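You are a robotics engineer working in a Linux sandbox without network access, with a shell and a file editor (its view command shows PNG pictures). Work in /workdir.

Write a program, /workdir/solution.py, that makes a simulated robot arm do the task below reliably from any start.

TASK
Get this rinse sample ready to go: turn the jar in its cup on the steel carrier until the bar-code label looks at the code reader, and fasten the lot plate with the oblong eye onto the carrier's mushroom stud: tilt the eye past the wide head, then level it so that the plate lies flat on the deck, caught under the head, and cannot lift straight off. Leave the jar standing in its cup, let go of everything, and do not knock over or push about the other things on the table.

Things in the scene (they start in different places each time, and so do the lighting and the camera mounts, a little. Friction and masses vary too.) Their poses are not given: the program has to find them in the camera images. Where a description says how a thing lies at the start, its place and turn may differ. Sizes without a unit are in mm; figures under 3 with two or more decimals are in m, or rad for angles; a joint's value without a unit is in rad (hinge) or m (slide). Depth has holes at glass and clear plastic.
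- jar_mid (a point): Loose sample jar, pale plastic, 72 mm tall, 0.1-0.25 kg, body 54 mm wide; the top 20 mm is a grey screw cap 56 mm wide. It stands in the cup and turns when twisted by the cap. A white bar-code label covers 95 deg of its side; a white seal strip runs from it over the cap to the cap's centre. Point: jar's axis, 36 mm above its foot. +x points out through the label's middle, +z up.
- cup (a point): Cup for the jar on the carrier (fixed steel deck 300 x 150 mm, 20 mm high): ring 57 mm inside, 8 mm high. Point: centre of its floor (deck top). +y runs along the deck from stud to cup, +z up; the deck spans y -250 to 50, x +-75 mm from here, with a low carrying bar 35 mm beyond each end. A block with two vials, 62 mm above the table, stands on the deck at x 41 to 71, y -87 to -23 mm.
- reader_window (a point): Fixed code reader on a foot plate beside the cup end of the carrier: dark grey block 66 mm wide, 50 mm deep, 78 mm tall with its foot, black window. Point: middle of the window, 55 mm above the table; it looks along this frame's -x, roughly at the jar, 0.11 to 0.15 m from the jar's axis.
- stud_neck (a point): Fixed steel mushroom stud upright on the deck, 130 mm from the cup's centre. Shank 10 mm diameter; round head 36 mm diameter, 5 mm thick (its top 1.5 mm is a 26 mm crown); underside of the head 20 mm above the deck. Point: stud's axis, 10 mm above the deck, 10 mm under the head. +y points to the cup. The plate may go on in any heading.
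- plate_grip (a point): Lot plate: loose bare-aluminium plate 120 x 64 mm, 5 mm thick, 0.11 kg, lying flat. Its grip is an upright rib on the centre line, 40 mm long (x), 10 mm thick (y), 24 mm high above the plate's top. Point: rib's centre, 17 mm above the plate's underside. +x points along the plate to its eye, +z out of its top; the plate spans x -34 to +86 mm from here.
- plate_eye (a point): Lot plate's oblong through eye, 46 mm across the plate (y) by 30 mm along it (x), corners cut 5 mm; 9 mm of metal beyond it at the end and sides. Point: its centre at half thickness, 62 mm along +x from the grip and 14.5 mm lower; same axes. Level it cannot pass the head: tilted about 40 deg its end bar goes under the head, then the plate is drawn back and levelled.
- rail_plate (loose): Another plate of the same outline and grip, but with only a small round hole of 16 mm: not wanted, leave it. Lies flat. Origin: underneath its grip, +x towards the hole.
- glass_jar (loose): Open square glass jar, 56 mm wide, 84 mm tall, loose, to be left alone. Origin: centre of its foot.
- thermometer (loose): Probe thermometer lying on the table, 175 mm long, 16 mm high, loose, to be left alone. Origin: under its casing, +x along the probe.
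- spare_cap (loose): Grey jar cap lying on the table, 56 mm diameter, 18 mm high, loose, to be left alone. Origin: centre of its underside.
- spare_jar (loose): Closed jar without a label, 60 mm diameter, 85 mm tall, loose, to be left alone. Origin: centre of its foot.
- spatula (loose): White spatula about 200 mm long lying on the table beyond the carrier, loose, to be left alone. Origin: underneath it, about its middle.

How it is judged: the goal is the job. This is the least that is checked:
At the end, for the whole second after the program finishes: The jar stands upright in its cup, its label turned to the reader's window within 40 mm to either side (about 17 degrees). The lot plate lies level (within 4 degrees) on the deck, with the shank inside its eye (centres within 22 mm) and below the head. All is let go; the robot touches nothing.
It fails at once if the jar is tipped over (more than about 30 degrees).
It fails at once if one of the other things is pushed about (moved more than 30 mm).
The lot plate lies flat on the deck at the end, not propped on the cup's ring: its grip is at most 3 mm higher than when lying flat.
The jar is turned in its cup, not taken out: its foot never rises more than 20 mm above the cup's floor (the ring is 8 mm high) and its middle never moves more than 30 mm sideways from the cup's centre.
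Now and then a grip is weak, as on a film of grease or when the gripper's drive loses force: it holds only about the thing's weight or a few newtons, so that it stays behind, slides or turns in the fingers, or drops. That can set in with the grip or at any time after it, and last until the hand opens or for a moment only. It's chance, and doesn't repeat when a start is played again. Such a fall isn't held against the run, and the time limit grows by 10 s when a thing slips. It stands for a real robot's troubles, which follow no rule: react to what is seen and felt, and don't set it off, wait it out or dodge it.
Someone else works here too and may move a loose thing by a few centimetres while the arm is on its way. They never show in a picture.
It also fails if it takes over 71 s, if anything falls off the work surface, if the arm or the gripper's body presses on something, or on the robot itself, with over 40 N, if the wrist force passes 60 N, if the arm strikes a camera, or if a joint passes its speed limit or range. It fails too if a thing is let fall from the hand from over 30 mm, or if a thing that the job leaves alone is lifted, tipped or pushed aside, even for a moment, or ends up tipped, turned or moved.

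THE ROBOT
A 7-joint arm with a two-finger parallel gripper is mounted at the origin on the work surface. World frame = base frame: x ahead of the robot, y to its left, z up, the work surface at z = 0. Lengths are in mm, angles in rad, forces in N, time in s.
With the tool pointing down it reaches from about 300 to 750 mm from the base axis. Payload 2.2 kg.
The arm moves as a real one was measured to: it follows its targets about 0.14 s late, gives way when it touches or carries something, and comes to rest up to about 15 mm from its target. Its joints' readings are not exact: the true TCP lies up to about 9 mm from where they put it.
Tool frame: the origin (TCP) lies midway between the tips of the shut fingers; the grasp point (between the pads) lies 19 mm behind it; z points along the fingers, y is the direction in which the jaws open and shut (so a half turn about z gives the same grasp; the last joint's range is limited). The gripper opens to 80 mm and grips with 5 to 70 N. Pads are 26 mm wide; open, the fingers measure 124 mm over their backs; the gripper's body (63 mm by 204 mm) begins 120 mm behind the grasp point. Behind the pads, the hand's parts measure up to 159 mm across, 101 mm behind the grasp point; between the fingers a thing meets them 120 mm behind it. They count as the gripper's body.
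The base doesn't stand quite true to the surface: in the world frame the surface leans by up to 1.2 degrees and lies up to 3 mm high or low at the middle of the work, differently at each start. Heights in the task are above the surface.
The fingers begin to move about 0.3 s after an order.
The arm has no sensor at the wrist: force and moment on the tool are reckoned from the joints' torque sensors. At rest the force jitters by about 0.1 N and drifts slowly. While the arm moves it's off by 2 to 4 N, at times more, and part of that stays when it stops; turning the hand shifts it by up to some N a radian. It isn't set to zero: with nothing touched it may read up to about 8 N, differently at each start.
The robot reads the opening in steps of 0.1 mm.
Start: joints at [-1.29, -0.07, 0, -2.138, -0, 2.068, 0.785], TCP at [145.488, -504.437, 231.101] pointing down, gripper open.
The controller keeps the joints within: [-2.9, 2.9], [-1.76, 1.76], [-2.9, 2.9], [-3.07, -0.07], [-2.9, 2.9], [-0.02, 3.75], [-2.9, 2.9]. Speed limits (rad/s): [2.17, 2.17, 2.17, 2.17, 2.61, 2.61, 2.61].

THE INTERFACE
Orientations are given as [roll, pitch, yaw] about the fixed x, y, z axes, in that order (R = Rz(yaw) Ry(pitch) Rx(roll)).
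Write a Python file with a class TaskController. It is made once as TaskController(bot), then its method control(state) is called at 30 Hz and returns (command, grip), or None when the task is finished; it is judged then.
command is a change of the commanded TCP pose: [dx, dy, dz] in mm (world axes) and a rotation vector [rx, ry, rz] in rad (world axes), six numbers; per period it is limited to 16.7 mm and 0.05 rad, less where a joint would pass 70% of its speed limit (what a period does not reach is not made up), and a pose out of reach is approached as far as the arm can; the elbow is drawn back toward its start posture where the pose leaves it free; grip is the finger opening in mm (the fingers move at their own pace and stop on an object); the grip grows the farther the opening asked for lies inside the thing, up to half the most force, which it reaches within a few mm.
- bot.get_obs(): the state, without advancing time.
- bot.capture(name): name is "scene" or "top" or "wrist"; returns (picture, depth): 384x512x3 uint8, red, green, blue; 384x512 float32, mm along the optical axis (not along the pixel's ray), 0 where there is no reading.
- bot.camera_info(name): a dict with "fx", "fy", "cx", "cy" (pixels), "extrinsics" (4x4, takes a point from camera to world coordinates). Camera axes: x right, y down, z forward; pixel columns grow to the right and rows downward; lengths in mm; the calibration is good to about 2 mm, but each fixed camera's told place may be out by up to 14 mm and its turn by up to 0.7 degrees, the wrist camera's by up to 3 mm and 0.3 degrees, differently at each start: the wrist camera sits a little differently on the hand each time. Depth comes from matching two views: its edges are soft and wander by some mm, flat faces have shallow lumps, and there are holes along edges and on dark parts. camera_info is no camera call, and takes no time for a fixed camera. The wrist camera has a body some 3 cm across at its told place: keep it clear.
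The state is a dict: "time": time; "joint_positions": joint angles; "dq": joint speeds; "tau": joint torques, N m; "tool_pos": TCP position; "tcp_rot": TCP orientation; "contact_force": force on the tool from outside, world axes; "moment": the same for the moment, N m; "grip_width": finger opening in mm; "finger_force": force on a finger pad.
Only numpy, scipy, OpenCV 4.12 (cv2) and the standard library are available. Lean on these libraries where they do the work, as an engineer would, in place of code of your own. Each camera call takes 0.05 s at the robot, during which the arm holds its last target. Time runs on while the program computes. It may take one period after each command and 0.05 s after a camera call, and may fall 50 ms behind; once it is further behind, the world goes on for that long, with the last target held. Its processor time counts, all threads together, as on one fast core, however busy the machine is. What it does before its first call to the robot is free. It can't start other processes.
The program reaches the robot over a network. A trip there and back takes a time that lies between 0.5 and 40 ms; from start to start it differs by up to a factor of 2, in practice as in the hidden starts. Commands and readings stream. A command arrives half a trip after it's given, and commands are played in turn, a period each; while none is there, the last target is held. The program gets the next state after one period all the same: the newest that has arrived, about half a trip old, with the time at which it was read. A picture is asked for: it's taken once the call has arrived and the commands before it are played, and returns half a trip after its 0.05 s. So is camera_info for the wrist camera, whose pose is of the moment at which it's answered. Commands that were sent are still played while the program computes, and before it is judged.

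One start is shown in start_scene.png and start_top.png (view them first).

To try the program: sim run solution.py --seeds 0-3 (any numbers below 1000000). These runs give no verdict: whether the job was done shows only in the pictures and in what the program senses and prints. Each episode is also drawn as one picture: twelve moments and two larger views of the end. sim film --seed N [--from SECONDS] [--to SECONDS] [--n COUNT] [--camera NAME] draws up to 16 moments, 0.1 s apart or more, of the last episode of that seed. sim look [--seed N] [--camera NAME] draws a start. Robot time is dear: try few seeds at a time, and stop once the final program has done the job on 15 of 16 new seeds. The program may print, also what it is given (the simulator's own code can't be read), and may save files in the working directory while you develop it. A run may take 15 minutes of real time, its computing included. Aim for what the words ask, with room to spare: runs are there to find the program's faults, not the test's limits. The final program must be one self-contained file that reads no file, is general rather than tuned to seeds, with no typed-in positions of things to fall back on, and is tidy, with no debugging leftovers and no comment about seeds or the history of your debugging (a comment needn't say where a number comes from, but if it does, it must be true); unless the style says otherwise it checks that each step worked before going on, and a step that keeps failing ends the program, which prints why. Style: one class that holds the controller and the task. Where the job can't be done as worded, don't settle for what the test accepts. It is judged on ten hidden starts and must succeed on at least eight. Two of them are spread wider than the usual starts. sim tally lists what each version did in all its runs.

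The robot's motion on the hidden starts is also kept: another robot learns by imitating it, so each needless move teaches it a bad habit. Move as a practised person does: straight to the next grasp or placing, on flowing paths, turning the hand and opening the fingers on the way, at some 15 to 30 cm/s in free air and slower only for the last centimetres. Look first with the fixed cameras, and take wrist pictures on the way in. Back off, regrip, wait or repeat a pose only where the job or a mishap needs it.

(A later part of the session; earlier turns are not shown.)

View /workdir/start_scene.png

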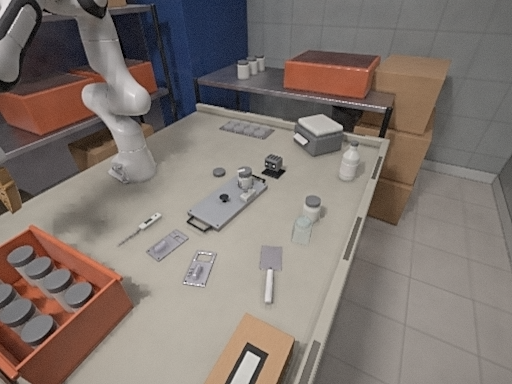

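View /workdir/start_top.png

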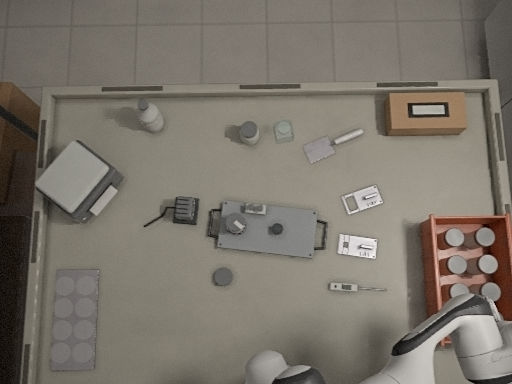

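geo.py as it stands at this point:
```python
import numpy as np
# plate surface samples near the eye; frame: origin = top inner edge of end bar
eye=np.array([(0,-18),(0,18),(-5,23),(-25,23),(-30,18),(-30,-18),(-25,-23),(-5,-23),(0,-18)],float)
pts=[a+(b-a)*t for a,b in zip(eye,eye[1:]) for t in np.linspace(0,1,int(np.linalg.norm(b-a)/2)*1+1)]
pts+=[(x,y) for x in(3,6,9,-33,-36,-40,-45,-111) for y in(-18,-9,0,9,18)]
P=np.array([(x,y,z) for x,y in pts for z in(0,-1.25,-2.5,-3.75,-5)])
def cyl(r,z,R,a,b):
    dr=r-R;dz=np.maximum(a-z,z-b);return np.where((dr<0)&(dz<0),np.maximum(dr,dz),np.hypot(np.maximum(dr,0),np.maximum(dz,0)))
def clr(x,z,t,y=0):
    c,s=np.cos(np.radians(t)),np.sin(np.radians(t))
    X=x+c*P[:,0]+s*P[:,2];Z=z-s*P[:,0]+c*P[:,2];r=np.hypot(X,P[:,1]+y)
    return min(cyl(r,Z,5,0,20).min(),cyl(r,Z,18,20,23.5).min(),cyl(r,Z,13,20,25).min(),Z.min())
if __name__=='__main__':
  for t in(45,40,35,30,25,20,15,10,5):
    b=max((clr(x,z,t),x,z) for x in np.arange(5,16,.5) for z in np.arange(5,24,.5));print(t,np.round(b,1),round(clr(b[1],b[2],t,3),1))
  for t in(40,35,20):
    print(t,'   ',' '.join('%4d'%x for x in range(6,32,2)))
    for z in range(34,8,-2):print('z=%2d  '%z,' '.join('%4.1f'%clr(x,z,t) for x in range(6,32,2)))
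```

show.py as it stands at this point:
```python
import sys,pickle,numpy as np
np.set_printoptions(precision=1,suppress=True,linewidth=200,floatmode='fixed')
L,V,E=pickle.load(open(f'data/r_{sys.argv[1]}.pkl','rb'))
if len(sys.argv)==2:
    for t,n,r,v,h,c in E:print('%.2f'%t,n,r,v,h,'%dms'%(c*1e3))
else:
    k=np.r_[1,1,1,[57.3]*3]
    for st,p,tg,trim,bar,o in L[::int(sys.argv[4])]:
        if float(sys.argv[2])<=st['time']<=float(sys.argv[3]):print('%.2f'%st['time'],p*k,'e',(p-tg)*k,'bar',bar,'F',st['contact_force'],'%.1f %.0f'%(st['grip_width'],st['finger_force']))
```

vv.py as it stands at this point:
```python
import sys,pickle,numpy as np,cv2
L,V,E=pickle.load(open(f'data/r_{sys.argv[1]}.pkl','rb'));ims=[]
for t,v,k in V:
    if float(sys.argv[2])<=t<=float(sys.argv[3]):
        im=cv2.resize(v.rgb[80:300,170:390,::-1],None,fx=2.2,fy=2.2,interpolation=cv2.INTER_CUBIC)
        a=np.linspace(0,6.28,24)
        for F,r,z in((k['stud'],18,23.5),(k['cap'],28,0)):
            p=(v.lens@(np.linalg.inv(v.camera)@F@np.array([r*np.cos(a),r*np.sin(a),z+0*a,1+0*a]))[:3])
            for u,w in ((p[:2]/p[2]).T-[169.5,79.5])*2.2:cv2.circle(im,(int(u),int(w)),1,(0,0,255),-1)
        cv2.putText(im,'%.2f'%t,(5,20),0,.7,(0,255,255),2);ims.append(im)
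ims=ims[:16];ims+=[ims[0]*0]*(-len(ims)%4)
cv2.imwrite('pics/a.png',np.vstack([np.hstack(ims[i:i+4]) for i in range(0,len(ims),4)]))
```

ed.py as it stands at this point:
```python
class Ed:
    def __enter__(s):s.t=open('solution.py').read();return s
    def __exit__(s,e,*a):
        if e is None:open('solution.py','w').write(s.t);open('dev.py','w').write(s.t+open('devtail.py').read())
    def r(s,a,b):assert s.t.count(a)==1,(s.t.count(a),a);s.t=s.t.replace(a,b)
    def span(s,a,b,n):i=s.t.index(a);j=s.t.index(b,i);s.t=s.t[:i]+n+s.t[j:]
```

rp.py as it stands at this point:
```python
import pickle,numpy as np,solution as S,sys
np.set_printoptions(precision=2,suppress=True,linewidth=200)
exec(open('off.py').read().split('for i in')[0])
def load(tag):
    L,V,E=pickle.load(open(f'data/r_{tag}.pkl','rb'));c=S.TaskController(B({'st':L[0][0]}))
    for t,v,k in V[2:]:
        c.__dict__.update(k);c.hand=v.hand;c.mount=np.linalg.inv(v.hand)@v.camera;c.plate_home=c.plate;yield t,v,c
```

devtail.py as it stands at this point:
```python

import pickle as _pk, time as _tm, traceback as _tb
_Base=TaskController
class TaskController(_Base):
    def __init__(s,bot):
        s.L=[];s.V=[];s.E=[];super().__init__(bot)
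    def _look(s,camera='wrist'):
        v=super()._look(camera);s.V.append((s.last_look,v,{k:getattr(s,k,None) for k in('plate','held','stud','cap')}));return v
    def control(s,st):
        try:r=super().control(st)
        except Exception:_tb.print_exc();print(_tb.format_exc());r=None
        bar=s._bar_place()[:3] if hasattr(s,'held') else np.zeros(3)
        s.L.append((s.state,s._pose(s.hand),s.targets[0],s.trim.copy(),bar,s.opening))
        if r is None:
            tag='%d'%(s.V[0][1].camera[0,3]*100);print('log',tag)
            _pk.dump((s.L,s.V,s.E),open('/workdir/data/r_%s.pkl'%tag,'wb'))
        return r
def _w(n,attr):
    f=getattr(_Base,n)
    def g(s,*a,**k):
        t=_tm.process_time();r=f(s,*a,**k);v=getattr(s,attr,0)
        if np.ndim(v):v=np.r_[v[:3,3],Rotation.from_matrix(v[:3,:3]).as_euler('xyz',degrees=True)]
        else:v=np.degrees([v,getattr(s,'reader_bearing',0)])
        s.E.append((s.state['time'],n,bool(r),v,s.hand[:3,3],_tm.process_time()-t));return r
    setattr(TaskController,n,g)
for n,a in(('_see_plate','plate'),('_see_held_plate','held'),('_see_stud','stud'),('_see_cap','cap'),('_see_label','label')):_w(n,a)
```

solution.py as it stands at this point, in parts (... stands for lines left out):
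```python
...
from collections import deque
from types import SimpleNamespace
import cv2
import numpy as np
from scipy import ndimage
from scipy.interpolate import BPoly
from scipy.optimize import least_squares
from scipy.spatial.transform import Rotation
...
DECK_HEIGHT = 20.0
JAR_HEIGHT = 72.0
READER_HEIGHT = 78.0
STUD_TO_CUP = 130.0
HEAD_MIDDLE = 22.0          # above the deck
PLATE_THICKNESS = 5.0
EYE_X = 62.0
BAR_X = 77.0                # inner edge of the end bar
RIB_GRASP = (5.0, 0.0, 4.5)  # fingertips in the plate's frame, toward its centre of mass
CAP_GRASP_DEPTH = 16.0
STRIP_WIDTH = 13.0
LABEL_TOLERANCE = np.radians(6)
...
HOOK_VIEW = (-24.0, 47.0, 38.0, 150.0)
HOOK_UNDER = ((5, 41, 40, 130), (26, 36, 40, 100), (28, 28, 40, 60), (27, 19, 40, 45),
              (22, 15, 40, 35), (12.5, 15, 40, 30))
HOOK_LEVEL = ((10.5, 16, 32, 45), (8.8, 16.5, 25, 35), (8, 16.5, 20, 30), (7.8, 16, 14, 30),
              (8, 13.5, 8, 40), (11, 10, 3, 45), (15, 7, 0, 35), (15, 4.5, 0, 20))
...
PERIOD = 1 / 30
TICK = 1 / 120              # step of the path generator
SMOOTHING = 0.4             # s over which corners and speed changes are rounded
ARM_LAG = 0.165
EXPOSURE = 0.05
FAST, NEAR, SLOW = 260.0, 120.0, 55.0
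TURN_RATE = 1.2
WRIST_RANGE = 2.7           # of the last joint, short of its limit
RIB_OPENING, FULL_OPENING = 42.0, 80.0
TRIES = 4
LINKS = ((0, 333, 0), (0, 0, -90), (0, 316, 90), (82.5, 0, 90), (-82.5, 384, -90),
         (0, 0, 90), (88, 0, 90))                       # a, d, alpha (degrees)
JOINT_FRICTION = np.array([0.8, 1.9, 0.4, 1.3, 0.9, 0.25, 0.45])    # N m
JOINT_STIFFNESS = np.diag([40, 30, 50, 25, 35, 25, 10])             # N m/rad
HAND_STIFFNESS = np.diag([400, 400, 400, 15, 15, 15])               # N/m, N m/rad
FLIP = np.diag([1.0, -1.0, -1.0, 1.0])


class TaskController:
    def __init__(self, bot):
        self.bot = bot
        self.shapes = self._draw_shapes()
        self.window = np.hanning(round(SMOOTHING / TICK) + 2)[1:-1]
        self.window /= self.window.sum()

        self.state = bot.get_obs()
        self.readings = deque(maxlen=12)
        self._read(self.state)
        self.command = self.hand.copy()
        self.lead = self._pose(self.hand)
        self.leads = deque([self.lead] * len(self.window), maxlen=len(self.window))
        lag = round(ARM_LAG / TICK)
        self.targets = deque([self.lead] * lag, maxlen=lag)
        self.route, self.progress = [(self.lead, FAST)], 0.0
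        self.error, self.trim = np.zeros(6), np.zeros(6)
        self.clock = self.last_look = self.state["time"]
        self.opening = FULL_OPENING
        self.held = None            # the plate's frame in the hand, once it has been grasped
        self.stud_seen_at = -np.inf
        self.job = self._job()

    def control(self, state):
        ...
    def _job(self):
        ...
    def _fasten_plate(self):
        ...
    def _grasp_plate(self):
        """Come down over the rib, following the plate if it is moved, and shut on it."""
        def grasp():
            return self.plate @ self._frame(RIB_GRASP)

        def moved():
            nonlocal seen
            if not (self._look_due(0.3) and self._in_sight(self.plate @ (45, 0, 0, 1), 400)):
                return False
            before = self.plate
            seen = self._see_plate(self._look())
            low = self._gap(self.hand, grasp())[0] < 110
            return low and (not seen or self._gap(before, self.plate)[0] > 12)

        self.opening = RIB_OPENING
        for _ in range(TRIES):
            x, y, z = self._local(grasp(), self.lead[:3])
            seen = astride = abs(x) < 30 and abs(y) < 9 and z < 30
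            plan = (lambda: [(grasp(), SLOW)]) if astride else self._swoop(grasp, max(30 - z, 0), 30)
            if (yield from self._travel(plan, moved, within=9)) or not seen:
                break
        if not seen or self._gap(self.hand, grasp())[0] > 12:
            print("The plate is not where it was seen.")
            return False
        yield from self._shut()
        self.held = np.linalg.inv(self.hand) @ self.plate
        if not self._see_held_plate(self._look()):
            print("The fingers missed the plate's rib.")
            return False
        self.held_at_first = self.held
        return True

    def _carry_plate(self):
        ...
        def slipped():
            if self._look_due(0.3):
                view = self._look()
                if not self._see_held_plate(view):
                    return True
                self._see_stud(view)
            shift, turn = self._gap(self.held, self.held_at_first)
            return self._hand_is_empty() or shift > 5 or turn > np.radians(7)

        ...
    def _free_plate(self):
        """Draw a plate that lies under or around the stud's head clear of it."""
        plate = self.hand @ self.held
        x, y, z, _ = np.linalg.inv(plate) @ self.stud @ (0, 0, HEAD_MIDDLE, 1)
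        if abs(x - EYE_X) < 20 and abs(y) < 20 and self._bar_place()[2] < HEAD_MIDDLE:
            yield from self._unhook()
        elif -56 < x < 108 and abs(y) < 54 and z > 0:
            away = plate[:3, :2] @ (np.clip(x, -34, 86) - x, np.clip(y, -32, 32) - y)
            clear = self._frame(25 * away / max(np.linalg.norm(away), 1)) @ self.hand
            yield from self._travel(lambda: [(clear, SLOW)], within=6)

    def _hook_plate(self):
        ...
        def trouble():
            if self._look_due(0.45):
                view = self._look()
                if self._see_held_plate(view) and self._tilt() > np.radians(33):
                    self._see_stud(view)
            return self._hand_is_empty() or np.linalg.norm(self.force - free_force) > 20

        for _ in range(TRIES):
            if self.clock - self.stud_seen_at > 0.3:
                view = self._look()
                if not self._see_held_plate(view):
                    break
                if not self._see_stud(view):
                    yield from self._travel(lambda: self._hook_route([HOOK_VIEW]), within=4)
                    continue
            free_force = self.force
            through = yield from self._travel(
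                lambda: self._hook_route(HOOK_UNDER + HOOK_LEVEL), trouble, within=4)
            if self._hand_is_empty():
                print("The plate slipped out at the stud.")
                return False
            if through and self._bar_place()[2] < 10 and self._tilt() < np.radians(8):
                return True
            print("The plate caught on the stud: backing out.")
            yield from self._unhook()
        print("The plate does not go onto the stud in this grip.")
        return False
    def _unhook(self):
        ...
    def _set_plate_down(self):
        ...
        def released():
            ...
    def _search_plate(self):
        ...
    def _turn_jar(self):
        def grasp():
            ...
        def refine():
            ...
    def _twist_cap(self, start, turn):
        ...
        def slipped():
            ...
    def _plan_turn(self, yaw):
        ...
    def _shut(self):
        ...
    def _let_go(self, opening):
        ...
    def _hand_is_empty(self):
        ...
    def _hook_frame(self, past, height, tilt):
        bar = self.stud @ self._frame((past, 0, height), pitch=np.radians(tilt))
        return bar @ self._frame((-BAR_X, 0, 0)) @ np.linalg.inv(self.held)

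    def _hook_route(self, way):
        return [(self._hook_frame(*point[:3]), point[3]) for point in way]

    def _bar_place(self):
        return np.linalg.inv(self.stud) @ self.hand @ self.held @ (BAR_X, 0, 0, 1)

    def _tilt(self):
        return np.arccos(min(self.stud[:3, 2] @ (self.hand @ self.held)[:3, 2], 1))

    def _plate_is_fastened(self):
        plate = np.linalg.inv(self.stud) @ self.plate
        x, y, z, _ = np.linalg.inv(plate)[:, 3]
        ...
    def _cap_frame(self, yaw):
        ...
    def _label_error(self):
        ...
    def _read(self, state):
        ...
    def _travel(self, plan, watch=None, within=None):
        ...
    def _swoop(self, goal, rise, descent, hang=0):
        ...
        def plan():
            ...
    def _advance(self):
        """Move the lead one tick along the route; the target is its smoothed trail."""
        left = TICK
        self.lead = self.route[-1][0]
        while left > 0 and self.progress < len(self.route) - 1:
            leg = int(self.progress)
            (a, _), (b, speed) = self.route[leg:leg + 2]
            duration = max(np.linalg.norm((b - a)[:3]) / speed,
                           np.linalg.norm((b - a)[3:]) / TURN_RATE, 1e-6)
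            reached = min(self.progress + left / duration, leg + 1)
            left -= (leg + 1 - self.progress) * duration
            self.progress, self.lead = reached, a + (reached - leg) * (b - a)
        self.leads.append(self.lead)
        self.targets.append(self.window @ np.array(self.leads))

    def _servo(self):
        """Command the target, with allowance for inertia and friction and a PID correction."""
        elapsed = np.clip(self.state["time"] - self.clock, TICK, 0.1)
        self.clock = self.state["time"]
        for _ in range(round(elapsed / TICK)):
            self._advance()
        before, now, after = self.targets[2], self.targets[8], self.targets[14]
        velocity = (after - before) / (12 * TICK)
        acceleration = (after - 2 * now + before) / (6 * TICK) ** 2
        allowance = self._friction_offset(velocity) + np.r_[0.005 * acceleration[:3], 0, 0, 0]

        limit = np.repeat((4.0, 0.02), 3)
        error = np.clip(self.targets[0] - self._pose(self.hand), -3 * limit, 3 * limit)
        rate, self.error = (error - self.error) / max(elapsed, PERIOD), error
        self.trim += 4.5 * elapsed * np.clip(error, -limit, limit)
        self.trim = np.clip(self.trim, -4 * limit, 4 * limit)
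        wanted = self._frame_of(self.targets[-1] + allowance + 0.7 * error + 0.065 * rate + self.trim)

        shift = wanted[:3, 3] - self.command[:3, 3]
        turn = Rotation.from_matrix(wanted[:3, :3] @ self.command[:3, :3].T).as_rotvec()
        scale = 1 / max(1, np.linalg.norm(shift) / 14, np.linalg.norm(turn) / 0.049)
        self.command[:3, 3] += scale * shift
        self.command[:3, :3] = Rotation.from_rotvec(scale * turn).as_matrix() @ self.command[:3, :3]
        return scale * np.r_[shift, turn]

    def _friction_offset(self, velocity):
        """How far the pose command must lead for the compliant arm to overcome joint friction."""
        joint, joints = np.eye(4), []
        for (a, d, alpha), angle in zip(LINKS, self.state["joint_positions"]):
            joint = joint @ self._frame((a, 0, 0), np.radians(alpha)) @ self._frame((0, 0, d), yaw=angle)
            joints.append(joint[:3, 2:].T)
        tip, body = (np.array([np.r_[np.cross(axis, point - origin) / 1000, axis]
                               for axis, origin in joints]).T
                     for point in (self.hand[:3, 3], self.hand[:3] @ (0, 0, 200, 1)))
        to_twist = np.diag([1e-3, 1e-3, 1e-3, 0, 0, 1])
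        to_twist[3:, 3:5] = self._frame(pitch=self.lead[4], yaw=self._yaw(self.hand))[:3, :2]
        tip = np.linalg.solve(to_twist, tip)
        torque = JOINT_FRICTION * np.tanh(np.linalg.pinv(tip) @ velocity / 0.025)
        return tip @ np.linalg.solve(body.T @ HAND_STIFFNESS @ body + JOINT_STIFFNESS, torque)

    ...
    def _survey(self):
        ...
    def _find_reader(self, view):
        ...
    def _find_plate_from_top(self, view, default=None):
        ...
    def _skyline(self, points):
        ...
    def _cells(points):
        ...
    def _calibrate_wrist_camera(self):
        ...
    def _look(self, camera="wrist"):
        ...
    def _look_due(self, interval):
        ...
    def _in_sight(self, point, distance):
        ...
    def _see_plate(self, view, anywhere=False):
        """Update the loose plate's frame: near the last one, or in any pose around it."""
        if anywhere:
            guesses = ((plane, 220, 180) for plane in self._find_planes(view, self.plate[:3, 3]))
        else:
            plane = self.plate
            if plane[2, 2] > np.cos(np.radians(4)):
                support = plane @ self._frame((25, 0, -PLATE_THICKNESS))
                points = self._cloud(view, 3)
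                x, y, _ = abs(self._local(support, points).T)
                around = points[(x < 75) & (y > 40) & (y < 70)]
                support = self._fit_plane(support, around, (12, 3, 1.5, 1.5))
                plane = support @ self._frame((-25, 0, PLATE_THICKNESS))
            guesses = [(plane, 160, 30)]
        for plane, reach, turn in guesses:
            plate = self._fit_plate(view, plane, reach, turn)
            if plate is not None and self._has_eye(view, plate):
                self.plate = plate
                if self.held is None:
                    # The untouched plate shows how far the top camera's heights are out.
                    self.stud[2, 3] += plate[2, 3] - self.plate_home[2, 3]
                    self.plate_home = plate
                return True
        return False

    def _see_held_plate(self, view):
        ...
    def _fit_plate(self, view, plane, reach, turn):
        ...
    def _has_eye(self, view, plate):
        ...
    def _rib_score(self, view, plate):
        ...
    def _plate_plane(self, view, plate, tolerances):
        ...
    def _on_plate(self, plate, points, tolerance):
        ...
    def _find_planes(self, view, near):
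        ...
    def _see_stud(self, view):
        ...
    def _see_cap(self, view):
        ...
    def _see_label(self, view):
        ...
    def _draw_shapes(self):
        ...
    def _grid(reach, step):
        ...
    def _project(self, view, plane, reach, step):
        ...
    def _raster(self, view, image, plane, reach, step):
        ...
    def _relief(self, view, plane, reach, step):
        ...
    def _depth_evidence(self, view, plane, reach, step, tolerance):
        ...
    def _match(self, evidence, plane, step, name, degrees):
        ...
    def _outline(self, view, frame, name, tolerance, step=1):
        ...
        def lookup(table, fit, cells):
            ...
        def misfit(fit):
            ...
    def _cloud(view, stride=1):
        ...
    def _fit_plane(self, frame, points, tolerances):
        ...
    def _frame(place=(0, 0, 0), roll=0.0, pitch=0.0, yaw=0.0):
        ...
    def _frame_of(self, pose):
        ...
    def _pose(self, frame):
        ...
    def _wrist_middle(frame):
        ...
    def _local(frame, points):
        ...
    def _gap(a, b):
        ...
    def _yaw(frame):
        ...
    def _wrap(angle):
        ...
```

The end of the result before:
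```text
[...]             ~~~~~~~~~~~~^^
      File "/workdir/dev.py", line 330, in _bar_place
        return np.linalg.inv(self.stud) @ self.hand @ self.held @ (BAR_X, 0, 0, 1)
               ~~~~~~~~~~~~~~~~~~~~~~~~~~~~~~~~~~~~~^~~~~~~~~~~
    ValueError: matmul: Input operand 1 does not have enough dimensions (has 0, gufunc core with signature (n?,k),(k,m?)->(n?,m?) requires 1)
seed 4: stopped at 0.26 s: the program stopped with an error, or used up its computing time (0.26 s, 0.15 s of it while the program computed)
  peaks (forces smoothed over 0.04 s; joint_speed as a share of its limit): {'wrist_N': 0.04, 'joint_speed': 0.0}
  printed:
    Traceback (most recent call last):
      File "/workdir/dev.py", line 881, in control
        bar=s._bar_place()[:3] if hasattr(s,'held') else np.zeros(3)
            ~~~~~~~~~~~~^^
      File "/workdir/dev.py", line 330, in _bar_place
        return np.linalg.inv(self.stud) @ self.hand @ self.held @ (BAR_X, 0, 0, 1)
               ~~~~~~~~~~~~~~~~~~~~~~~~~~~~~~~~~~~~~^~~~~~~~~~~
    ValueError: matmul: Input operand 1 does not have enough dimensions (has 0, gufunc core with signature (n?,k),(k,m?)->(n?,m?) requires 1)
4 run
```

```bash
cd /workdir; sed -i "s/hasattr(s,'held')/s.held is not None/" devtail.py; cat solution.py devtail.py > dev.py
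cat > summ.py <<'E'
import sys,pickle,numpy as np
np.set_printoptions(precision=1,suppress=True,linewidth=200,floatmode='fixed')
from geo import clr
for tag in sys.argv[1:]:
    L,V,E=pickle.load(open(f'data/r_{tag}.pkl','rb'))
    H=[l for l in L if l[5]==0 and l[0]['grip_width']<15 and abs(l[4][0]-15)<20 and abs(l[4][1])<20 and 8<l[4][2]<32]
    print(tag,'T %.1f'%L[-1][0]['time'],'fails',[(round(e[0],1),e[1]) for e in E if not e[2] and e[5]>.003],'|y|max %.1f'%max([abs(l[4][1]) for l in H]+[0]),'minclr %.1f'%min([clr(l[4][0],l[4][2],np.degrees(l[1][4]),l[4][1]) for l in H]+[9]),'q7',np.array([f(l[0]['joint_positions'][6] for l in L) for f in(min,max)]),'held',[e[3] for e in E if e[1]=='_see_held_plate'][-1])
E
sim run dev.py --seeds 1-4 | tee out.txt; python3 summ.py $(awk '/ log /{print $2}' out.txt)
```

```text
seed 1: ran (19.24 s, 0.39 s of it while the program computed)
  peaks (forces smoothed over 0.04 s; joint_speed as a share of its limit): {'wrist_N': 3.46, 'joint_speed': 0.55}
  printed:
    The plate is not where it was seen.
    Done: plate on the stud, label +2.5 deg from the reader's window.
    log 25689
seed 2: ran (15.82 s, 0.16 s of it while the program computed)
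  peaks (forces smoothed over 0.04 s; joint_speed as a share of its limit): {'wrist_N': 3.5, 'joint_speed': 0.51}; upsets: ['lot_plate was moved 19 mm at 2.2 s']
  printed:
    Done: plate on the stud, label -2.8 deg from the reader's window.
    log 22888
seed 3: stopped at 15.61 s: the arm or the gripper's body pressed on something with over 40 N (gripper body/arm wrist3 on jar_c2) (15.61 s, 0.23 s of it while the program computed)
  peaks (forces smoothed over 0.04 s; joint_speed as a share of its limit): {'wrist_N': 40.72, 'joint_speed': 0.7}; upsets: ['lot_plate was moved 25 mm at 1.5 s']
  printed:
    The plate caught on the stud: backing out.
seed 4: ran (39.14 s, 0.68 s of it while the program computed)
  peaks (forces smoothed over 0.04 s; joint_speed as a share of its limit): {'wrist_N': 35.11, 'joint_speed': 0.76}
  printed:
    The plate caught on the stud: backing out.
    The plate does not go onto the stud in this grip.
    Stopped: the lot plate cannot be found lying with its rib up
    log 26761
seed 1 drawn, picture: /workdir/pics/film_21_1.png
seed 2 drawn, picture: /workdir/pics/film_21_2.png
seed 3 drawn, picture: /workdir/pics/film_21_3.png
seed 4 drawn, picture: /workdir/pics/film_21_4.png
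4 run
25689 T 17.9 fails [(1.3, '_see_plate'), (1.9, '_see_plate'), (2.3, '_see_plate'), (2.7, '_see_plate'), (2.8, '_see_plate')] |y|max 1.5 minclr -0.4 q7 [-1.2  2.2] held [-4.7  0.2 -3.9 -0.1  0.1 -0.1]
22888 T 14.5 fails [] |y|max 2.5 minclr 0.1 q7 [-1.1  0.8] held [-5.0 -0.0 -3.3 -0.2  0.4 -0.1]
26761 T 37.7 fails [(23.2, '_see_stud'), (29.4, '_see_stud'), (33.8, '_see_plate'), (36.0, '_see_plate'), (37.5, '_see_plate')] |y|max 0.0 minclr 9.0 q7 [-1.5  2.5] held [ 12.6   0.8   2.5   1.1 -61.4  -1.3]
```

```bash
cd /workdir; python3 show.py 25689 | head -12; python3 show.py 26761 | head -40; python3 - <<'E'
import pickle,numpy as np
np.set_printoptions(precision=2,suppress=True,linewidth=200)
L,V,E=pickle.load(open('data/r_26761.pkl','rb'))
for st,p,tg,trim,bar,o in L[90:260:6]:print('%.1f'%st['time'],st['joint_positions'],p,p-tg,st['contact_force'])
E
python3 vv.py 25689 1 5
```

View /workdir/pics/film_21_3.png

View /workdir/pics/a.png

```text
0.05 _see_label True [-98.5   0.0] [ 145.5 -504.4  231.3] 31ms
1.31 _see_plate False [ 509.9 -284.0  -11.1    1.1   -0.4   84.3] [ 271.4 -426.6  203.3] 42ms
1.93 _see_plate False [ 509.9 -284.0  -11.1    1.1   -0.4   84.3] [ 373.2 -364.0  165.6] 44ms
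2.32 _see_plate False [ 509.9 -284.0  -11.1    1.1   -0.4   84.3] [ 431.7 -327.3  133.4] 37ms
2.70 _see_plate False [ 509.9 -284.0  -11.1    1.1   -0.4   84.3] [ 491.7 -290.8   77.6] 41ms
2.75 _see_plate False [ 509.9 -284.0  -11.1    1.1   -0.4   84.3] [ 497.3 -286.5   68.8] 40ms
3.70 _see_plate True [ 518.5 -311.6   11.5    1.0    0.9   84.5] [ 504.6 -325.7  156.9] 305ms
4.08 _see_plate True [ 518.5 -311.2   11.6    0.9    1.0   84.8] [ 506.6 -326.3  151.4] 67ms
4.47 _see_plate True [ 519.1 -310.3   11.3    0.7    0.8   84.8] [ 517.3 -308.5   67.4] 69ms
4.85 _see_plate True [ 518.7 -310.0   11.1    0.6    0.8   84.2] [ 520.3 -305.5   33.2] 59ms
5.88 _see_held_plate True [-4.2  0.0 -4.0 -0.1 -0.0  0.1] [ 519.6 -305.4   14.9] 38ms
6.26 _see_held_plate True [-4.4  0.0 -4.1  0.1 -0.1  0.2] [ 518.5 -301.2   29.8] 40ms
0.05 _see_label True [168.1   0.0] [ 145.5 -504.4  231.3] 30ms
1.14 _see_plate True [ 417.9 -303.7    8.8    0.8    0.7   99.4] [ 208.1 -452.4  213.2] 63ms
1.49 _see_plate True [ 418.7 -303.8    9.1    1.0    0.8   99.0] [ 245.7 -426.2  199.1] 69ms
1.84 _see_plate True [ 419.7 -303.8    9.6    0.9    0.7   99.5] [ 287.1 -398.6  180.7] 63ms
2.20 _see_plate True [ 421.0 -301.7    9.5    0.9    0.8  100.2] [ 326.4 -367.9  159.6] 64ms
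2.58 _see_plate True [ 421.6 -303.4   10.6    0.9    0.8   99.4] [ 367.6 -336.6  131.0] 62ms
2.93 _see_plate True [ 422.5 -302.7   11.1    0.7    0.9   99.6] [ 405.7 -307.9   89.3] 55ms
3.32 _see_plate True [ 422.7 -302.3   11.3    0.5    0.8   99.5] [ 422.5 -295.8   40.1] 56ms
3.70 _see_plate True [ 423.2 -301.9   11.2    0.5    0.8  100.0] [ 422.7 -298.2   22.2] 59ms
4.53 _see_held_plate True [-3.5  0.1 -3.9 -0.1 -0.0  0.1] [ 422.2 -298.2   15.1] 41ms
4.91 _see_held_plate True [-3.7  0.1 -3.8 -0.1  0.0  0.2] [ 424.5 -294.6   30.7] 34ms
4.91 _see_stud False [527.8   7.3  24.0   0.9   0.3  74.1] [ 424.5 -294.6   30.7] 0ms
5.26 _see_held_plate True [-3.7  0.1 -3.8 -0.1  0.1  0.1] [ 441.5 -248.4   71.6] 36ms
5.26 _see_stud False [527.8   7.3  24.0   0.9   0.3  74.1] [ 441.5 -248.4   71.6] 0ms
5.64 _see_held_plate True [-3.6  0.4 -3.9 -0.1 -0.0 -0.2] [ 459.1 -180.7  100.2] 41ms
5.64 _see_stud False [527.8   7.3  24.0   0.9   0.3  74.1] [ 459.1 -180.7  100.2] 0ms
6.03 _see_held_plate True [-3.7  0.2 -3.8 -0.1  0.0  0.0] [ 495.8 -100.7  106.7] 37ms
6.03 _see_stud True [541.2  -0.7  23.8   0.2   0.7  74.1] [ 495.8 -100.7  106.7] 11ms
6.55 _see_held_plate True [-3.6  0.4 -3.8 -0.0  0.1 -0.2] [519.4 -88.0 105.0] 35ms
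6.55 _see_stud True [541.4  -0.6  24.0   0.2   0.5  74.1] [519.4 -88.0 105.0] 11ms
7.07 _see_held_plate True [-3.5  0.2 -3.8 -0.2 -1.2  0.7] [526.4 -72.9 102.7] 50ms
7.07 _see_stud True [542.0  -0.3  24.1   0.2   0.5  74.1] [526.4 -72.9 102.7] 15ms
7.58 _see_held_plate True [ -0.8   0.3  -4.1  -0.3 -12.4   0.9] [524.7 -83.1  91.3] 41ms
8.10 _see_held_plate True [  2.1   0.1  -4.1  -0.2 -25.1   0.7] [522.8 -91.1  77.3] 31ms
8.62 _see_held_plate True [  4.5   0.0  -3.7  -0.1 -34.1  -0.2] [523.4 -96.0  65.2] 37ms
9.14 _see_held_plate True [  6.7   0.1  -3.0   0.0 -43.0   0.1] [523.1 -98.6  48.9] 43ms
9.66 _see_held_plate True [  9.2  -0.1  -1.0  -0.9 -52.4   0.6] [522.9 -99.4  42.5] 33ms
17.14 _see_held_plate True [ 12.7   0.1   2.6  -0.0 -61.1   0.2] [ 412.9 -137.6   46.1] 46ms
17.14 _see_stud False [542.0  -0.3  24.1   0.2   0.5  74.1] [ 412.9 -137.6   46.1] 0ms
23.19 _see_held_plate True [ 12.6   0.5   2.7   1.2 -61.4  -1.4] [ 419.0 -131.6   49.4] 38ms
23.19 _see_stud False [542.0  -0.3  24.1   0.2   0.5  74.1] [ 419.0 -131.6   49.4] 4ms
29.45 _see_held_plate True [ 12.6   0.8   2.5   1.1 -61.4  -1.3] [ 418.3 -138.9   44.8] 35ms
29.45 _see_stud False [542.0  -0.3  24.1   0.2   0.5  74.1] [ 418.3 -138.9   44.8] 3ms
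33.77 _see_plate False [ 436.9 -147.7   28.2    0.1  -31.8    3.1] [ 431.8 -163.2   26.5] 59ms
36.02 _see_plate False [ 436.9 -147.7   28.2    0.1  -31.8    3.1] [ 306.8 -203.9   95.8] 464ms
37.52 _see_plate False [ 436.9 -147.7   28.2    0.1  -31.8    3.1] [ 273.1 -206.7   97.3] 318ms
3.7 [-0.77  0.25  0.15 -2.34 -0.1   2.59 -1.49] [ 422.72 -298.2    22.18    0.01    0.01    1.75] [ 0.77 -0.97  0.45  0.    0.    0.01] [ 4.44  3.7  -0.36]
3.9 [-0.75  0.27  0.14 -2.34 -0.1   2.61 -1.49] [ 422.53 -297.56   15.42    0.01    0.01    1.74] [ 0.6  -0.27 -0.51  0.   -0.    0.01] [ 5.97  5.53 -1.75]
4.1 [-0.75  0.27  0.13 -2.34 -0.1   2.61 -1.49] [ 422.17 -297.99   15.24    0.01    0.01    1.74] [ 0.24 -0.69 -0.51  0.   -0.    0.01] [ 5.42  4.64 -0.11]
4.3 [-0.74  0.27  0.13 -2.34 -0.1   2.61 -1.49] [ 421.9  -298.32   15.12    0.01    0.01    1.74] [-0.03 -1.02 -0.63  0.    0.    0.01] [ 5.98  3.66 -0.06]
4.6 [-0.73  0.27  0.12 -2.34 -0.1   2.61 -1.49] [ 422.25 -298.21   15.09    0.01    0.01    1.74] [ 0.32 -0.91 -0.66  0.    0.    0.  ] [5.52 4.3  0.54]
4.8 [-0.73  0.26  0.12 -2.34 -0.09  2.61 -1.49] [ 423.7  -297.78   18.11    0.01    0.01    1.73] [ 1.78 -0.48  0.22 -0.   -0.   -0.01] [ 5.98  3.43 -1.49]
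5.0 [-0.69  0.19  0.11 -2.37 -0.12  2.58 -1.41] [ 427.44 -288.28   42.34    0.01    0.05    1.71] [ 1.23 -2.37 -3.56 -0.   -0.01  0.  ] [ 5.51  2.89 -3.42]
5.3 [-0.59  0.08  0.13 -2.44 -0.34  2.57 -1.02] [ 441.53 -248.37   71.59    0.02    0.18    1.63] [ -3.22 -11.83  -7.82   0.01  -0.05   0.04] [6.89 3.24 0.52]
5.5 [-0.52  0.04  0.18 -2.45 -0.48  2.5  -0.73] [ 446.11 -214.37   85.13    0.03    0.28    1.56] [-15.76 -23.44 -12.2    0.02  -0.11   0.08] [ 5.36  2.26 -0.29]
5.7 [-0.4   0.07  0.26 -2.37 -0.64  2.3  -0.34] [ 466.59 -164.61  102.93    0.04    0.44    1.46] [-17.17 -31.93  -9.38   0.02  -0.12   0.09] [ 6.74  4.7  -0.82]
5.9 [-0.28  0.16  0.3  -2.25 -0.68  2.12 -0.14] [ 485.56 -121.42  107.57    0.04    0.54    1.4 ] [-12.58 -26.66 -10.46   0.02  -0.1    0.08] [ 5.38  5.57 -2.08]
6.2 [-0.2   0.23  0.3  -2.16 -0.68  2.04 -0.06] [502.84 -89.67 104.48   0.04   0.57   1.38] [ -4.91 -19.14 -15.16   0.02  -0.1    0.07] [ 6.29  4.34 -3.35]
6.4 [-0.17  0.25  0.27 -2.13 -0.7   2.04 -0.05] [512.78 -96.86 105.43   0.03   0.58   1.37] [ -4.75 -22.9  -14.34   0.02  -0.09   0.07] [ 5.19  0.48 -1.12]
6.6 [-0.11  0.29  0.24 -2.08 -0.7   2.   -0.02] [521.47 -80.96 104.11   0.02   0.61   1.37] [ -4.73 -25.8  -12.54   0.02  -0.09   0.07] [ 7.21  0.72 -1.67]
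6.8 [-0.05  0.32  0.22 -2.04 -0.71  1.95  0.01] [524.49 -69.09 105.91   0.03   0.64   1.37] [ -7.74 -34.35  -6.21   0.02  -0.07   0.07] [ 4.78 -1.81  3.33]
7.1 [-0.01  0.34  0.18 -2.03 -0.72  1.94  0.01] [526.4  -72.94 102.73   0.03   0.67   1.37] [ -8.7  -47.61   1.47   0.02  -0.04   0.07] [ 1.75 -2.55 10.44]
7.3 [ 0.01  0.35  0.15 -2.03 -0.72  1.95  0.01] [526.47 -77.19  98.63   0.03   0.67   1.37] [ -8.18 -50.21   5.48   0.02  -0.04   0.07] [ 3.32 -1.68 14.38]
7.5 [ 0.04  0.36  0.12 -2.03 -0.73  1.96  0.02] [525.38 -80.49  94.84   0.02   0.69   1.36] [ -8.08 -48.59   5.15   0.03  -0.04   0.08] [ 2.4  -2.33 11.82]
7.7 [ 0.05  0.35  0.09 -2.06 -0.73  1.99  0.02] [523.8  -85.62  87.75   0.02   0.68   1.36] [ -7.59 -46.41  -1.16   0.02  -0.04   0.08] [3.85 1.13 8.8 ]
7.9 [ 0.09  0.38  0.06 -2.04 -0.74  1.97  0.04] [523.48 -87.34  85.41   0.03   0.71   1.37] [ -5.81 -40.65   0.09   0.03  -0.07   0.09] [ 3.04  0.81 12.26]
8.2 [ 0.09  0.36  0.03 -2.07 -0.72  2.04  0.02] [522.18 -91.84  74.93   0.01   0.67   1.36] [ -5.19 -38.4   -3.97   0.02  -0.04   0.08] [4.87 0.41 7.51]
8.4 [ 0.09  0.36  0.02 -2.08 -0.71  2.05  0.01] [522.24 -93.18  73.79   0.01   0.66   1.35] [ -3.79 -35.42  -0.62   0.02  -0.07   0.08] [6.3  4.33 7.36]
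8.6 [ 0.13  0.4  -0.   -2.06 -0.74  2.04  0.04] [523.37 -95.98  65.21   0.01   0.7    1.37] [ -1.41 -34.19  -3.1    0.02  -0.05   0.08] [4.46 0.23 8.01]
8.8 [ 0.12  0.38 -0.01 -2.09 -0.72  2.09  0.02] [523.26 -97.4   61.22   0.01   0.65   1.35] [ -0.87 -33.48  -1.14   0.01  -0.05   0.07] [4.82 1.45 6.89]
9.0 [ 0.13  0.41 -0.02 -2.07 -0.73  2.08  0.03] [523.33 -97.9   55.91   0.02   0.68   1.37] [ -0.09 -31.84   0.37   0.01  -0.07   0.07] [ 7.6  -0.56  6.69]
9.3 [ 0.12  0.39 -0.04 -2.1  -0.7   2.16  0.01] [522.86 -98.58  45.36   0.01   0.61   1.36] [ -0.9  -33.82   0.27  -0.    -0.05   0.06] [4.36 0.96 7.23]
9.5 [ 0.15  0.42 -0.05 -2.07 -0.72  2.12  0.03] [522.8  -99.11  42.39   0.02   0.66   1.36] [ -1.47 -35.97   3.     0.02  -0.08   0.07] [ 5.46  1.59 15.35]
9.7 [ 0.2   0.45 -0.08 -2.05 -0.74  2.08  0.06] [523.28 -99.59  42.55   0.02   0.72   1.37] [ -1.14 -36.93   6.66   0.02  -0.04   0.07] [ 3.56  1.68 15.75]
9.9 [ 0.21  0.46 -0.09 -2.04 -0.74  2.06  0.06] [523.24 -99.87  42.84   0.02   0.73   1.37] [ -1.02 -36.68   5.88   0.02  -0.05   0.08] [ 5.94  3.17 12.6 ]
```

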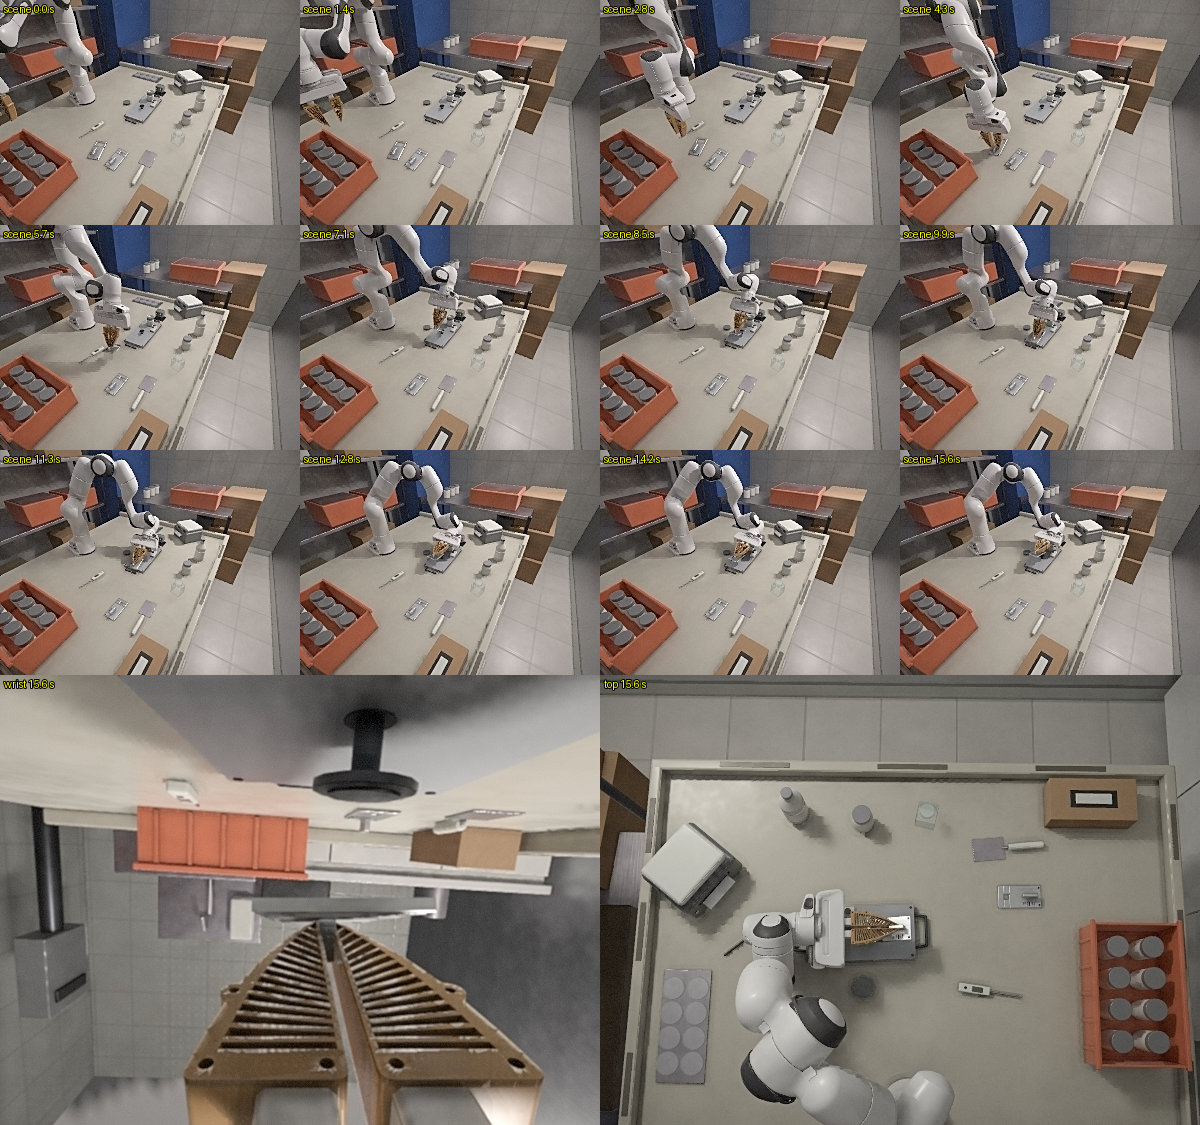

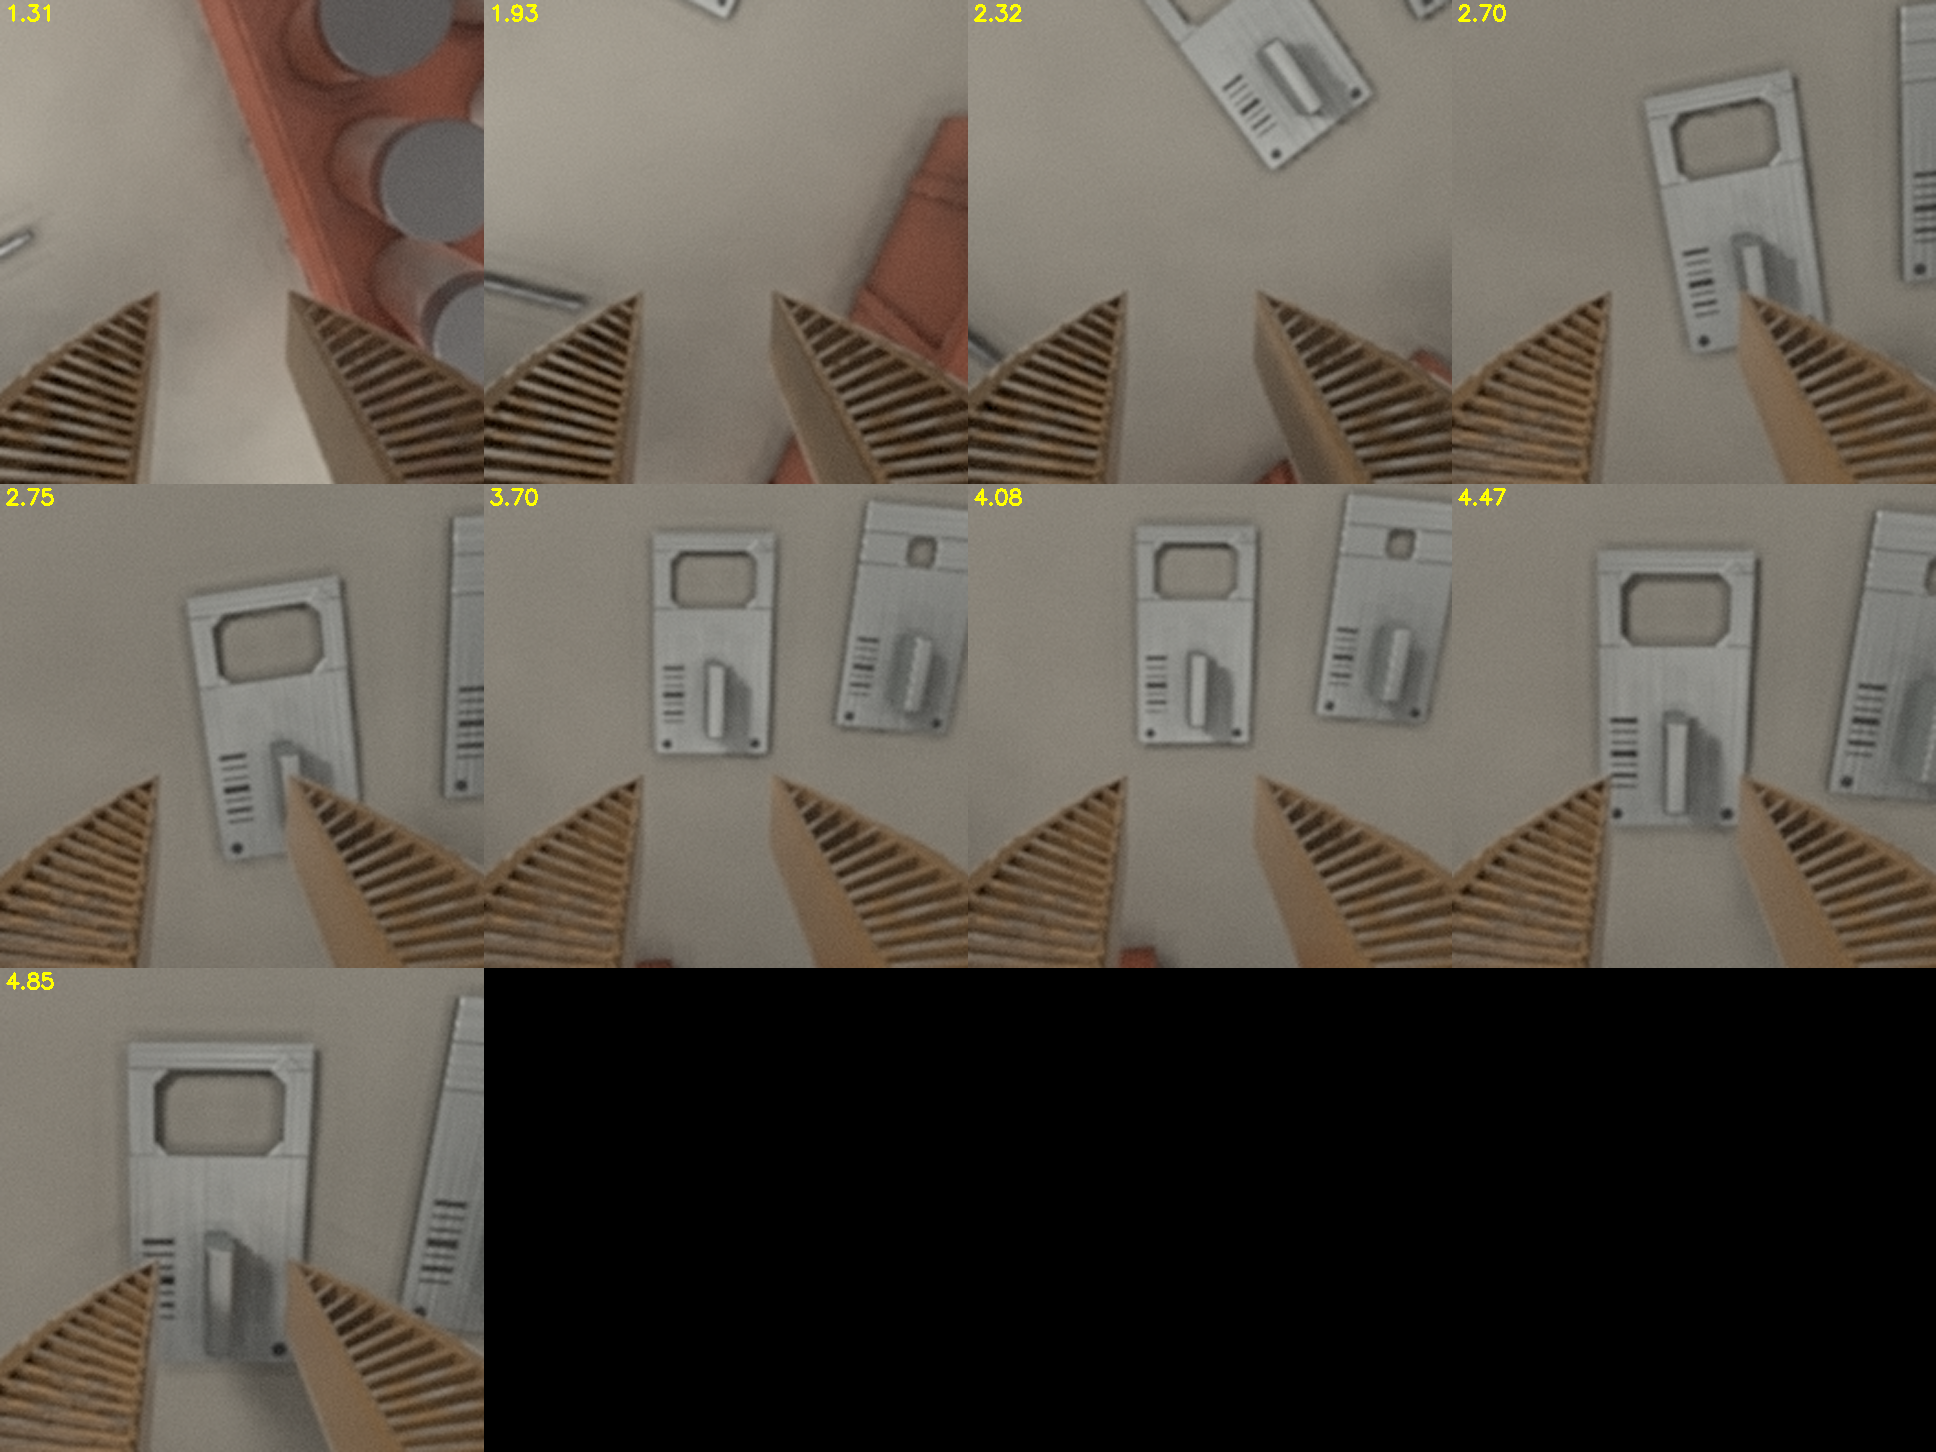

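```bash
cd /workdir; python3 - <<'E'
from ed import Ed
with Ed() as e:
    e.r('JOINT_FRICTION =','JOINT_SPEEDS = np.array([2.17] * 4 + [2.61] * 3)\nJOINT_FRICTION =')
    e.r('WRIST_RANGE =','STEEPEST = np.radians(52)   # lean of the hand that keeps its body well above the jar\nWRIST_RANGE =')
    e.r('''np.linalg.norm((b - a)[3:]) / TURN_RATE, 1e-6)''','''np.linalg.norm((b - a)[3:]) / TURN_RATE,
                           self._joint_time(b - a) / 0.47, 1e-6)''')
    e.r('''        for _ in range(round(elapsed / TICK)):''','''        self._model_arm()
        for _ in range(round(elapsed / TICK)):''')
    e.r('''        allowance = self._friction_offset(velocity) + np''','''        friction = JOINT_FRICTION * np.tanh(self.to_joints @ velocity / 0.025)
        allowance = self.give @ friction + np''')
    e.r('-4 * limit, 4 * limit','-6 * limit, 6 * limit')
    e.span('        wanted = self._frame_of','        joint, joints =','''        wanted = self.targets[-1] + allowance + 0.7 * error + 0.065 * rate + self.trim

        # The robot drops whatever exceeds its limits per period, so stay inside them.
        step = wanted - self.command
        step /= max(1, np.linalg.norm(step[:3]) / 14, np.linalg.norm(step[3:]) / 0.048,
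                    self._joint_time(step) / (0.57 * PERIOD))
        turn = self._frame_of(self.command + step)[:3, :3] @ self._frame_of(self.command)[:3, :3].T
        self.command = self.command + step
        return np.r_[step[:3], Rotation.from_matrix(turn).as_rotvec()]

    def _joint_time(self, step):
        """The time a change of pose takes with the busiest joint at its speed limit."""
        return np.max(abs(self.to_joints @ step) / JOINT_SPEEDS)

    def _model_arm(self):
        """Update the joint motion per change of pose, and the pose's give per joint torque."""
''')
    e.span('        torque = JOINT_FRICTION','\n    # ------','''        self.to_joints = np.linalg.pinv(tip)
        self.give = tip @ np.linalg.inv(body.T @ HAND_STIFFNESS @ body + JOINT_STIFFNESS)
''')
    e.r('''        self.command = self.hand.copy()
        self.lead = self._pose''','''        self.command = self.lead = self._pose''')
    e.r('''        bar = self.stud @ self._frame((past, 0, height), pitch=np.radians(tilt))
''','''        pitch = min(np.radians(tilt), STEEPEST + self._droop())
        bar = self.stud @ self._frame((past, 0, height), pitch=pitch)
''')
    e.r('''    def _tilt(self):''','''    def _droop(self):
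        """How far the plate's eye end has turned down in the fingers."""
        return -np.arcsin(self.held[2, 0])

    def _grip_has_shifted(self):
        shift, turn = self._gap(self.held, self.held_at_first)
        return shift > 5 or turn > np.radians(7)

    def _tilt(self):''')
    e.r('''            shift, turn = self._gap(self.held, self.held_at_first)
            return self._hand_is_empty() or shift > 5 or turn > np.radians(7)
''','''            return self._hand_is_empty() or self._grip_has_shifted()
''')
    e.r('''            return self._hand_is_empty() or np.linalg.norm(self.force - free_force) > 20
''','''            return (self._hand_is_empty() or np.linalg.norm(self.force - free_force) > 20
                    or self._droop() < -np.radians(8)
                    or np.linalg.norm(self.targets[0][:3] - self.hand[:3, 3]) > 18)
''')
    e.r('''            yield from self._unhook()
        print(''','''            yield from self._unhook()
            if self._grip_has_shifted():
                break
        print(''')
    e.span('''        else:
            plane = self.plate
''','        for plane, reach, turn in','''        elif self.held is None:
            points = self._cloud(view, 5)
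            around = points[np.linalg.norm(points - self.plate[:3, 3], axis=1) < 180]
            table = self._fit_plane(self.plate, around, (45, 12, 5, 2.5, 1.5, 1.5))
            guesses = [(table @ self._frame((0, 0, PLATE_THICKNESS)), 170, 30)]
        else:
            guesses = [(self._plate_plane(view, self.plate, (4, 1.5)), 170, 30)]
''')
    e.r('(45, 0, 0, 1), 400','(45, 0, 0, 1), 360')
E
sim run dev.py --seeds 1-4 | tee out.txt; python3 summ.py $(awk '/ log /{print $2}' out.txt)
```

```text
seed 1: ran (17.62 s, 0.16 s of it while the program computed)
  peaks (forces smoothed over 0.04 s; joint_speed as a share of its limit): {'wrist_N': 3.38, 'joint_speed': 0.54}
  printed:
    Done: plate on the stud, label +0.5 deg from the reader's window.
    log 25689
seed 2: ran (15.83 s, 0.14 s of it while the program computed)
  peaks (forces smoothed over 0.04 s; joint_speed as a share of its limit): {'wrist_N': 3.69, 'joint_speed': 0.51}; upsets: ['lot_plate was moved 19 mm at 2.1 s']
  printed:
    Done: plate on the stud, label -2.8 deg from the reader's window.
    log 22888
seed 3: ran (18.79 s, 0.42 s of it while the program computed)
  peaks (forces smoothed over 0.04 s; joint_speed as a share of its limit): {'wrist_N': 3.33, 'joint_speed': 0.69}; upsets: ['lot_plate was moved 25 mm at 1.5 s']
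  printed:
    Done: plate on the stud, label -2.2 deg from the reader's window.
    log 22952
seed 4: ran (18.33 s, 0.41 s of it while the program computed)
  peaks (forces smoothed over 0.04 s; joint_speed as a share of its limit): {'wrist_N': 2.38, 'joint_speed': 0.56}
  printed:
    Done: plate on the stud, label -3.0 deg from the reader's window.
    log 26761
seed 1 drawn, picture: /workdir/pics/film_25_1.png
seed 2 drawn, picture: /workdir/pics/film_25_2.png
seed 3 drawn, picture: /workdir/pics/film_25_3.png
seed 4 drawn, picture: /workdir/pics/film_25_4.png
4 run
25689 T 16.3 fails [(4.7, '_see_stud')] |y|max 1.7 minclr -0.1 q7 [-1.1  2.2] held [-5.3  0.1 -3.3  0.0  0.2  0.1]
22888 T 14.5 fails [] |y|max 2.3 minclr 0.2 q7 [-1.1  0.8] held [-5.2 -0.2 -3.3 -0.0  0.1  0.2]
22952 T 17.5 fails [(5.0, '_see_stud'), (6.5, '_see_stud'), (10.5, '_see_plate')] |y|max 1.4 minclr 0.3 q7 [-1.8  1.4] held [-4.3  0.0 -3.0 -0.0  0.1  0.1]
26761 T 17.0 fails [(10.0, '_see_plate')] |y|max 3.4 minclr 0.5 q7 [-1.5  1.5] held [-4.3  0.2 -3.0 -0.1  0.0  0.0]
```

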